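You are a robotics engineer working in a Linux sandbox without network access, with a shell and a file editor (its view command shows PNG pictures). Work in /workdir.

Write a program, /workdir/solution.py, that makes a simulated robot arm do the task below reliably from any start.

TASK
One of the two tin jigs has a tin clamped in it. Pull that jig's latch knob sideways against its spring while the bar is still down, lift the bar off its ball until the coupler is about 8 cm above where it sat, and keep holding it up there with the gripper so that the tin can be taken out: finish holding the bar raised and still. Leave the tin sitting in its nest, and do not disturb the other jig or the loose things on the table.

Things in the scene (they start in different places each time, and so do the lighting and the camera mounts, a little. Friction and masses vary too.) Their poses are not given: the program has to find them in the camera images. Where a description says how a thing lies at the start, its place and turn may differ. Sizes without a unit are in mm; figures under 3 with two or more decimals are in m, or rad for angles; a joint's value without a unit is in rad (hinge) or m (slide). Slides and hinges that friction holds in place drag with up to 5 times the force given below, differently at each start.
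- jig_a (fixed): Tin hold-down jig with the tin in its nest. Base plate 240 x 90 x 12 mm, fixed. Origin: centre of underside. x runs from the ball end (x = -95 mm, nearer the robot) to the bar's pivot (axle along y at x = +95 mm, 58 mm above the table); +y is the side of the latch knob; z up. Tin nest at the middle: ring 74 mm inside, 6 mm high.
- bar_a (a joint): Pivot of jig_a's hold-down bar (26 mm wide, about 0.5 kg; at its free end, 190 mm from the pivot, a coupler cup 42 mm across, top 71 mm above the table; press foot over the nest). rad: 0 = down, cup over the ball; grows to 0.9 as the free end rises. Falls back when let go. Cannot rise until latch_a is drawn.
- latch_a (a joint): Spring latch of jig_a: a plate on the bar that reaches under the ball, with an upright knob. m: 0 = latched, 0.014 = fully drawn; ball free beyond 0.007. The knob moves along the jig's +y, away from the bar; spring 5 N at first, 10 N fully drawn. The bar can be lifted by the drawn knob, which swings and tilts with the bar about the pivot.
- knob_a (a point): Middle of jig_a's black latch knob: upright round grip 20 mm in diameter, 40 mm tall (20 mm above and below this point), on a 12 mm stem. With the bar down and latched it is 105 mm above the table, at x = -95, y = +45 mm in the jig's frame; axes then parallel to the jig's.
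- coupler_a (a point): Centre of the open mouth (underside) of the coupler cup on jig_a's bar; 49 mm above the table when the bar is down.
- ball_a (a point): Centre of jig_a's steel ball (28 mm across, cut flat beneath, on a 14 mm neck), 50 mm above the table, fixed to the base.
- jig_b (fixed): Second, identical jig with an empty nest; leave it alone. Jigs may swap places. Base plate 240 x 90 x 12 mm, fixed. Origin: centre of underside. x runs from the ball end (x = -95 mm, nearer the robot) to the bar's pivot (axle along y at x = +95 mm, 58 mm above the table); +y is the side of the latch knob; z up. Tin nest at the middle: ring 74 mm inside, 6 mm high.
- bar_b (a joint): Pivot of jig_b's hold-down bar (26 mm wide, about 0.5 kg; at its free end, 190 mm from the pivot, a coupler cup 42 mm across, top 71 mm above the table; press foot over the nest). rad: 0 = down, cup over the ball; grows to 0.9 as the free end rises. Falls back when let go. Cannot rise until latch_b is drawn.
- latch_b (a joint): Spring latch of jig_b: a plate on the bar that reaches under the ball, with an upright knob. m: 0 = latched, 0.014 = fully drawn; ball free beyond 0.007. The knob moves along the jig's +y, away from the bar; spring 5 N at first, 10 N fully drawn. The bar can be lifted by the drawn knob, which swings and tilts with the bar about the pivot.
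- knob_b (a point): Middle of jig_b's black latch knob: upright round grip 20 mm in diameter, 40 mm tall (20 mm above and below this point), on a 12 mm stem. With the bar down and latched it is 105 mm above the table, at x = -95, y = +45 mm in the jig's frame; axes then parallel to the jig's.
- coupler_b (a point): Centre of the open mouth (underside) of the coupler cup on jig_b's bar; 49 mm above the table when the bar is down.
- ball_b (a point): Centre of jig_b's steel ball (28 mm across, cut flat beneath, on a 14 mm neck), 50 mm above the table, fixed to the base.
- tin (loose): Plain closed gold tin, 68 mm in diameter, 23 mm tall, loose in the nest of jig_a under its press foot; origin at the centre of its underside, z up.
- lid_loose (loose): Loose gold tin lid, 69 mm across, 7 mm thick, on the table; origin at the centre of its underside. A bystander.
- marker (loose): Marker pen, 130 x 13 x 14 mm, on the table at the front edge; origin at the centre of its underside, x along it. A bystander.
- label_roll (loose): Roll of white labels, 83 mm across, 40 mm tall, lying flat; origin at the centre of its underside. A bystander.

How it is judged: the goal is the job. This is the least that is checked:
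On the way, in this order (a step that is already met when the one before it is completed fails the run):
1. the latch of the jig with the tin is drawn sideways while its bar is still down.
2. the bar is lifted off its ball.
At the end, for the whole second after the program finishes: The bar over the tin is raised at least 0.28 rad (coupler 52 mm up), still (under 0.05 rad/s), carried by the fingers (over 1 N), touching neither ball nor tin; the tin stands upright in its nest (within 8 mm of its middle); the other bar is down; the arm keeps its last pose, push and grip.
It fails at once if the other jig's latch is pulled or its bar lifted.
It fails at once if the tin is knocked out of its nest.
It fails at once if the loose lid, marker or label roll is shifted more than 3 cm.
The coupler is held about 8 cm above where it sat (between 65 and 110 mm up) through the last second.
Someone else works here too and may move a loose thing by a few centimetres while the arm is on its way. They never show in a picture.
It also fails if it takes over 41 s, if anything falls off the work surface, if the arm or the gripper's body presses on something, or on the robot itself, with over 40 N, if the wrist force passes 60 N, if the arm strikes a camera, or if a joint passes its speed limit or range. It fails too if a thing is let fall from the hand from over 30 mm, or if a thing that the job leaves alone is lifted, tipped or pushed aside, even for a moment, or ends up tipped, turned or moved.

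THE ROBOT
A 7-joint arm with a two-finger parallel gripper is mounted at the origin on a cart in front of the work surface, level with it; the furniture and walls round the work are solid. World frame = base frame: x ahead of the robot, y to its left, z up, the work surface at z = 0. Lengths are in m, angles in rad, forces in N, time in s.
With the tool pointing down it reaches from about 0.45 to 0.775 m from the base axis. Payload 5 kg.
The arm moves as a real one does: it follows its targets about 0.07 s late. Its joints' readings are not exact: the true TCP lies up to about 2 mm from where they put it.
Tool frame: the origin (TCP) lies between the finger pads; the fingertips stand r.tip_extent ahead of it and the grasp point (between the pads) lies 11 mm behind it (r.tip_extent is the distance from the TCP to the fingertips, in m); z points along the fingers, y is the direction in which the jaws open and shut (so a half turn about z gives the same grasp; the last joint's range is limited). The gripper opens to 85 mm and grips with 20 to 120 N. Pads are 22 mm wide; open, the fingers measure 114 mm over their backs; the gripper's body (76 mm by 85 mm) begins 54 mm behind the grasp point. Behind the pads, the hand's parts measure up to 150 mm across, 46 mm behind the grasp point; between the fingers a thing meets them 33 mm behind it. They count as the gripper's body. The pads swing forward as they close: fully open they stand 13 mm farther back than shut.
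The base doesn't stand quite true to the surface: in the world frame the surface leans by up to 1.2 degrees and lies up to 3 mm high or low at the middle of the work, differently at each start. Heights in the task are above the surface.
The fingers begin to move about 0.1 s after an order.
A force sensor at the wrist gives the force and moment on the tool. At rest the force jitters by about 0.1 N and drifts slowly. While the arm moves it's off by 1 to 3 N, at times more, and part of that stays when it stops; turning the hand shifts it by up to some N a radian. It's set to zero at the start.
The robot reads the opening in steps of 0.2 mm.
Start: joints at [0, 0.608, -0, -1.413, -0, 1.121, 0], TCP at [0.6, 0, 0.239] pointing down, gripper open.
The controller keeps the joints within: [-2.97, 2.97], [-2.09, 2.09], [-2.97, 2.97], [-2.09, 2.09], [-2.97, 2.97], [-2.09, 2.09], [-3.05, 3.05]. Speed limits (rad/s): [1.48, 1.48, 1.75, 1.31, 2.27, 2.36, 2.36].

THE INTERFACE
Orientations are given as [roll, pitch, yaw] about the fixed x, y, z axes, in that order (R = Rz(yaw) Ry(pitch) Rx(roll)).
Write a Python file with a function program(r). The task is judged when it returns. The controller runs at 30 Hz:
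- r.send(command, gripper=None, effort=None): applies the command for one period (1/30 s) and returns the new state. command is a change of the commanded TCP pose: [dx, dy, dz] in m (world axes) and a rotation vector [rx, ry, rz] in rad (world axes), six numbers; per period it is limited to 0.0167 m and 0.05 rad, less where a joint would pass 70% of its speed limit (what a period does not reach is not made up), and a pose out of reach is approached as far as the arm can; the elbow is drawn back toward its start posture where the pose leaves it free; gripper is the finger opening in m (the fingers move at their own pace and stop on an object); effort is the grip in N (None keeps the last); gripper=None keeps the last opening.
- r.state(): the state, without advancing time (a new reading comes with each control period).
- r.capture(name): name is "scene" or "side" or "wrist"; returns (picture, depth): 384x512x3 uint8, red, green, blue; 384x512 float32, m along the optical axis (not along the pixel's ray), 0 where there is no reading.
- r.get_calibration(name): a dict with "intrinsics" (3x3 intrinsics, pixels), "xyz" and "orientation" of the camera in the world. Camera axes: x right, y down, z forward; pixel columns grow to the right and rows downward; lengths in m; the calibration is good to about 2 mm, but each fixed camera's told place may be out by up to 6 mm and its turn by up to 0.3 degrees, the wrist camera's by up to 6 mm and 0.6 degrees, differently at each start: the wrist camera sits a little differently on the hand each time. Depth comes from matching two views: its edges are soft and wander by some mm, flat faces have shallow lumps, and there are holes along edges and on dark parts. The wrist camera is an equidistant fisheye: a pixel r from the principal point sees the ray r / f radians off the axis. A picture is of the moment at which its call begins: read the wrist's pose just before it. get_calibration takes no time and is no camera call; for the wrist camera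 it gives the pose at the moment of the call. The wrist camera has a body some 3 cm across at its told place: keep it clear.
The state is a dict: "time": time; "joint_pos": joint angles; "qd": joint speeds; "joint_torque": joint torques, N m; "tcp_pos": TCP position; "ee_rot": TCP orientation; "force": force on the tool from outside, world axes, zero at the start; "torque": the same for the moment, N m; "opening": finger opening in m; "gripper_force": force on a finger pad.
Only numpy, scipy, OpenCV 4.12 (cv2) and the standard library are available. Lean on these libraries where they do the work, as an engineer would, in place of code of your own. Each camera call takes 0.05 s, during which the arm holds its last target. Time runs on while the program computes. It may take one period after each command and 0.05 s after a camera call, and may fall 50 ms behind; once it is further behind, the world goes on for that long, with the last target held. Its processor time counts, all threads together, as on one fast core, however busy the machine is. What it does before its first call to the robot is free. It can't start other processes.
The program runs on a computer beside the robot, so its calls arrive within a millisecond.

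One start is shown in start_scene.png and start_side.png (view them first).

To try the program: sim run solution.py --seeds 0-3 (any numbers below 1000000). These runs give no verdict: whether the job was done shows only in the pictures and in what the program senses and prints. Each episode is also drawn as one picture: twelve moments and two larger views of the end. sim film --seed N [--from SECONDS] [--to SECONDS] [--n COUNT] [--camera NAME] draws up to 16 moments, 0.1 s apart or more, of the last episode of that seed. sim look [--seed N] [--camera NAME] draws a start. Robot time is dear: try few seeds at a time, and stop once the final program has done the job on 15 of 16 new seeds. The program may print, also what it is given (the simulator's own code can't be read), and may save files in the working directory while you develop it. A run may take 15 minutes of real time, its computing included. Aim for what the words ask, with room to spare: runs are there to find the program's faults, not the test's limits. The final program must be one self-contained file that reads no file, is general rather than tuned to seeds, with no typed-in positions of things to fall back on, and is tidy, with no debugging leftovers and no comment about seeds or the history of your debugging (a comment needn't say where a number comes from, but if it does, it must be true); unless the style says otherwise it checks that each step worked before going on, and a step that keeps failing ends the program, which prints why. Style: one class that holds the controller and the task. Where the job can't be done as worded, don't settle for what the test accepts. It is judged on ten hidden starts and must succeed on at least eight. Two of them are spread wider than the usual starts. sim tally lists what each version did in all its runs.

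View /workdir/start_scene.png

View /workdir/start_side.png

```bash
cd /workdir; ls -la; sim --help; sim run --help; sim look --help; sim film --help; python3 -c "import numpy,scipy,cv2;print(numpy.__version__,scipy.__version__,cv2.__version__)"; nproc
```

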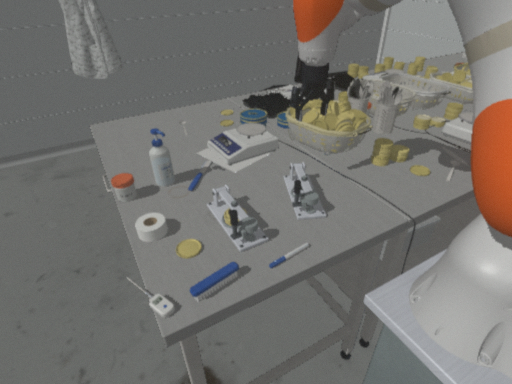

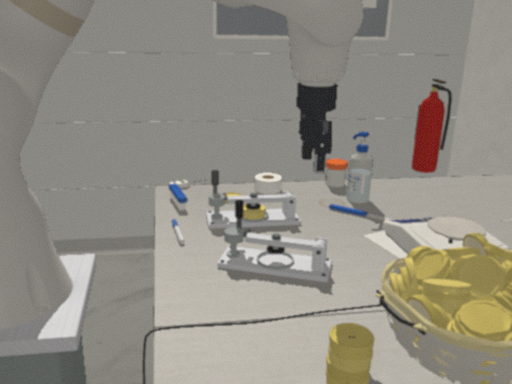

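```text
total 600
drwxr-xr-x  3 agent agent   4096 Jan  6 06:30 .
drwxr-xr-x 23 root  root    4096 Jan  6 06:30 ..
drwxr-xr-x  2 agent agent   4096 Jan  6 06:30 pics
-rw-r--r--  1 agent agent 291438 Jan  1  1970 start_scene.png
-rw-r--r--  1 agent agent 306991 Jan  1  1970 start_side.png
usage: sim [-h] {run,look,film,tally} ...

positional arguments:
  {run,look,film,tally}

options:
  -h, --help            show this help message and exit
usage: sim run [-h] [--seeds SEEDS] [--film] program

positional arguments:
  program

options:
  -h, --help     show this help message and exit
  --seeds SEEDS
  --film
usage: sim look [-h] [--seed SEED] [--camera CAMERA]

options:
  -h, --help       show this help message and exit
  --seed SEED
  --camera CAMERA
usage: sim film [-h] [--seed SEED] [--from START] [--to STOP] [--n N]
                [--camera CAMERA]

options:
  -h, --help       show this help message and exit
  --seed SEED
  --from START
  --to STOP
  --n N
  --camera CAMERA
2.3.5 1.16.1 4.12.0
4
```

```bash
cd /workdir; mkdir -p data; cat > grab.py <<'E'
import numpy as np, pickle, time, os
def program(r):
    out={}
    print(r.state(), r.tip_extent, [a for a in dir(r) if not a.startswith('_')])
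    for n in ['scene','side','wrist']:
        c=r.get_calibration(n); p,d=r.capture(n); out[n]=(c,p,d); print(n,c)
    out['state']=r.state()
    k=len(os.listdir('data'))
    pickle.dump(out,open(f'data/g{k}.pkl','wb'))
E
sim run grab.py --seeds 0-1; ls data pics; sim look --seed 2 --camera wrist
```

```text
seed 0: ran (1.45 s)
  peaks (forces smoothed over 0.04 s; joint_speed as a share of its limit): {'wrist_N': 0.02, 'joint_speed': 0.0}
  printed:
    {'time': 0.0, 'joint_pos': array([-1.04036283e-05,  6.07794447e-01,  2.01337703e-05, -1.41319568e+00,
           -4.01590876e-08,  1.12057318e+00,  1.97824574e-05]), 'qd': array([-0.00215185, -0.00103905, -0.00202428, -0.00010214,  0.00138079,
            0.00352043,  0.00025197]), 'joint_torque': array([-6.76500275e-01, -5.81557554e+01, -8.51926096e-01,  2.39148514e+01,
           -6.80468114e-01,  9.52107734e-03,  2.81609351e-02]), 'tcp_pos': array([5.99998151e-01, 5.05153393e-06, 2.39325983e-01]), 'ee_rot': array([-3.14158119e+00, -2.93499156e-05, -1.36409437e-05]), 'force': array([0., 0., 0.]), 'torque': array([-0.00224233, -0.00145042, -0.00337282]), 'gripper_force': 0.0, 'opening': 0.085383} 0.008 ['PlanningError', 'capture', 'get_calibration', 'send', 'state', 'tip_extent']
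    scene {'intrinsics': array([[323.15939659,   0.        , 257.76736841],
           [  0.        , 323.15939659, 193.13108574],
           [  0.        ,   0.        ,   1.        ]]), 'xyz': array([-0.15161274,  0.57410403,  0.61361763]), 'orientation': array([-2.19118267,  0.03332423, -2.08918836])}
    side {'intrinsics': array([[538.91413162,   0.        , 251.70476512],
           [  0.        , 538.91413162, 190.33200113],
           [  0.        ,   0.        ,   1.        ]]), 'xyz': array([ 0.30163189, -0.98559605,  0.52676451]), 'orientation': array([-1.90779713,  0.02448668, -0.17843588])}
    wrist {'intrinsics': array([[297.31863964,   0.        , 259.44078337],
           [  0.        , 297.31863964, 189.33545163],
           [  0.        ,   0.        ,   1.        ]]), 'xyz': array([0.67046342, 0.01066305, 0.37307063]), 'orientation': array([ 2.86253393e+00,  8.59998339e-04, -1.57012581e+00])}
seed 1: ran (1.45 s)
  peaks (forces smoothed over 0.04 s; joint_speed as a share of its limit): {'wrist_N': 0.02, 'joint_speed': 0.0}
  printed:
    {'time': 0.0, 'joint_pos': array([ 2.35728319e-06,  6.07806013e-01,  2.48167683e-06, -1.41320835e+00,
            3.44558440e-06,  1.12060686e+00, -5.40504781e-06]), 'qd': array([-1.95612754e-03, -8.84524032e-05,  2.06619514e-03,  1.69980369e-03,
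            1.20858362e-03,  1.55842255e-03,  9.43844086e-04]), 'joint_torque': array([ 3.90356706e-02, -5.75496773e+01, -4.85493987e-01,  2.41816662e+01,
           -6.27618896e-01, -2.37844492e-02,  2.76708072e-02]), 'tcp_pos': array([5.99981045e-01, 3.71165737e-06, 2.39314482e-01]), 'ee_rot': array([-3.14158813e+00,  2.85613298e-05,  8.30028893e-06]), 'force': array([0., 0., 0.]), 'torque': array([ 0.00332833, -0.00761508,  0.002253  ]), 'gripper_force': 0.0, 'opening': 0.085383} 0.008 ['PlanningError', 'capture', 'get_calibration', 'send', 'state', 'tip_extent']
    scene {'intrinsics': array([[323.15939659,   0.        , 257.76736841],
           [  0.        , 323.15939659, 193.13108574],
           [  0.        ,   0.        ,   1.        ]]), 'xyz': array([-0.125473  ,  0.59996978,  0.61985291]), 'orientation': array([-2.19577086, -0.00352633, -2.04432386])}
    side {'intrinsics': array([[538.91413162,   0.        , 251.70476512],
           [  0.        , 538.91413162, 190.33200113],
           [  0.        ,   0.        ,   1.        ]]), 'xyz': array([ 0.32836527, -0.9740473 ,  0.56525851]), 'orientation': array([-1.95641032,  0.02692063, -0.16359532])}
    wrist {'intrinsics': array([[297.31863964,   0.        , 259.44078337],
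           [  0.        , 297.31863964, 189.33545163],
           [  0.        ,   0.        ,   1.        ]]), 'xyz': array([0.67046413, 0.01066784, 0.37307603]), 'orientation': array([ 2.86253423e+00,  8.60086969e-04, -1.57012639e+00])}
2 run
data:
g0.pkl
g1.pkl

pics:
picture: /workdir/pics/look_1.png
```

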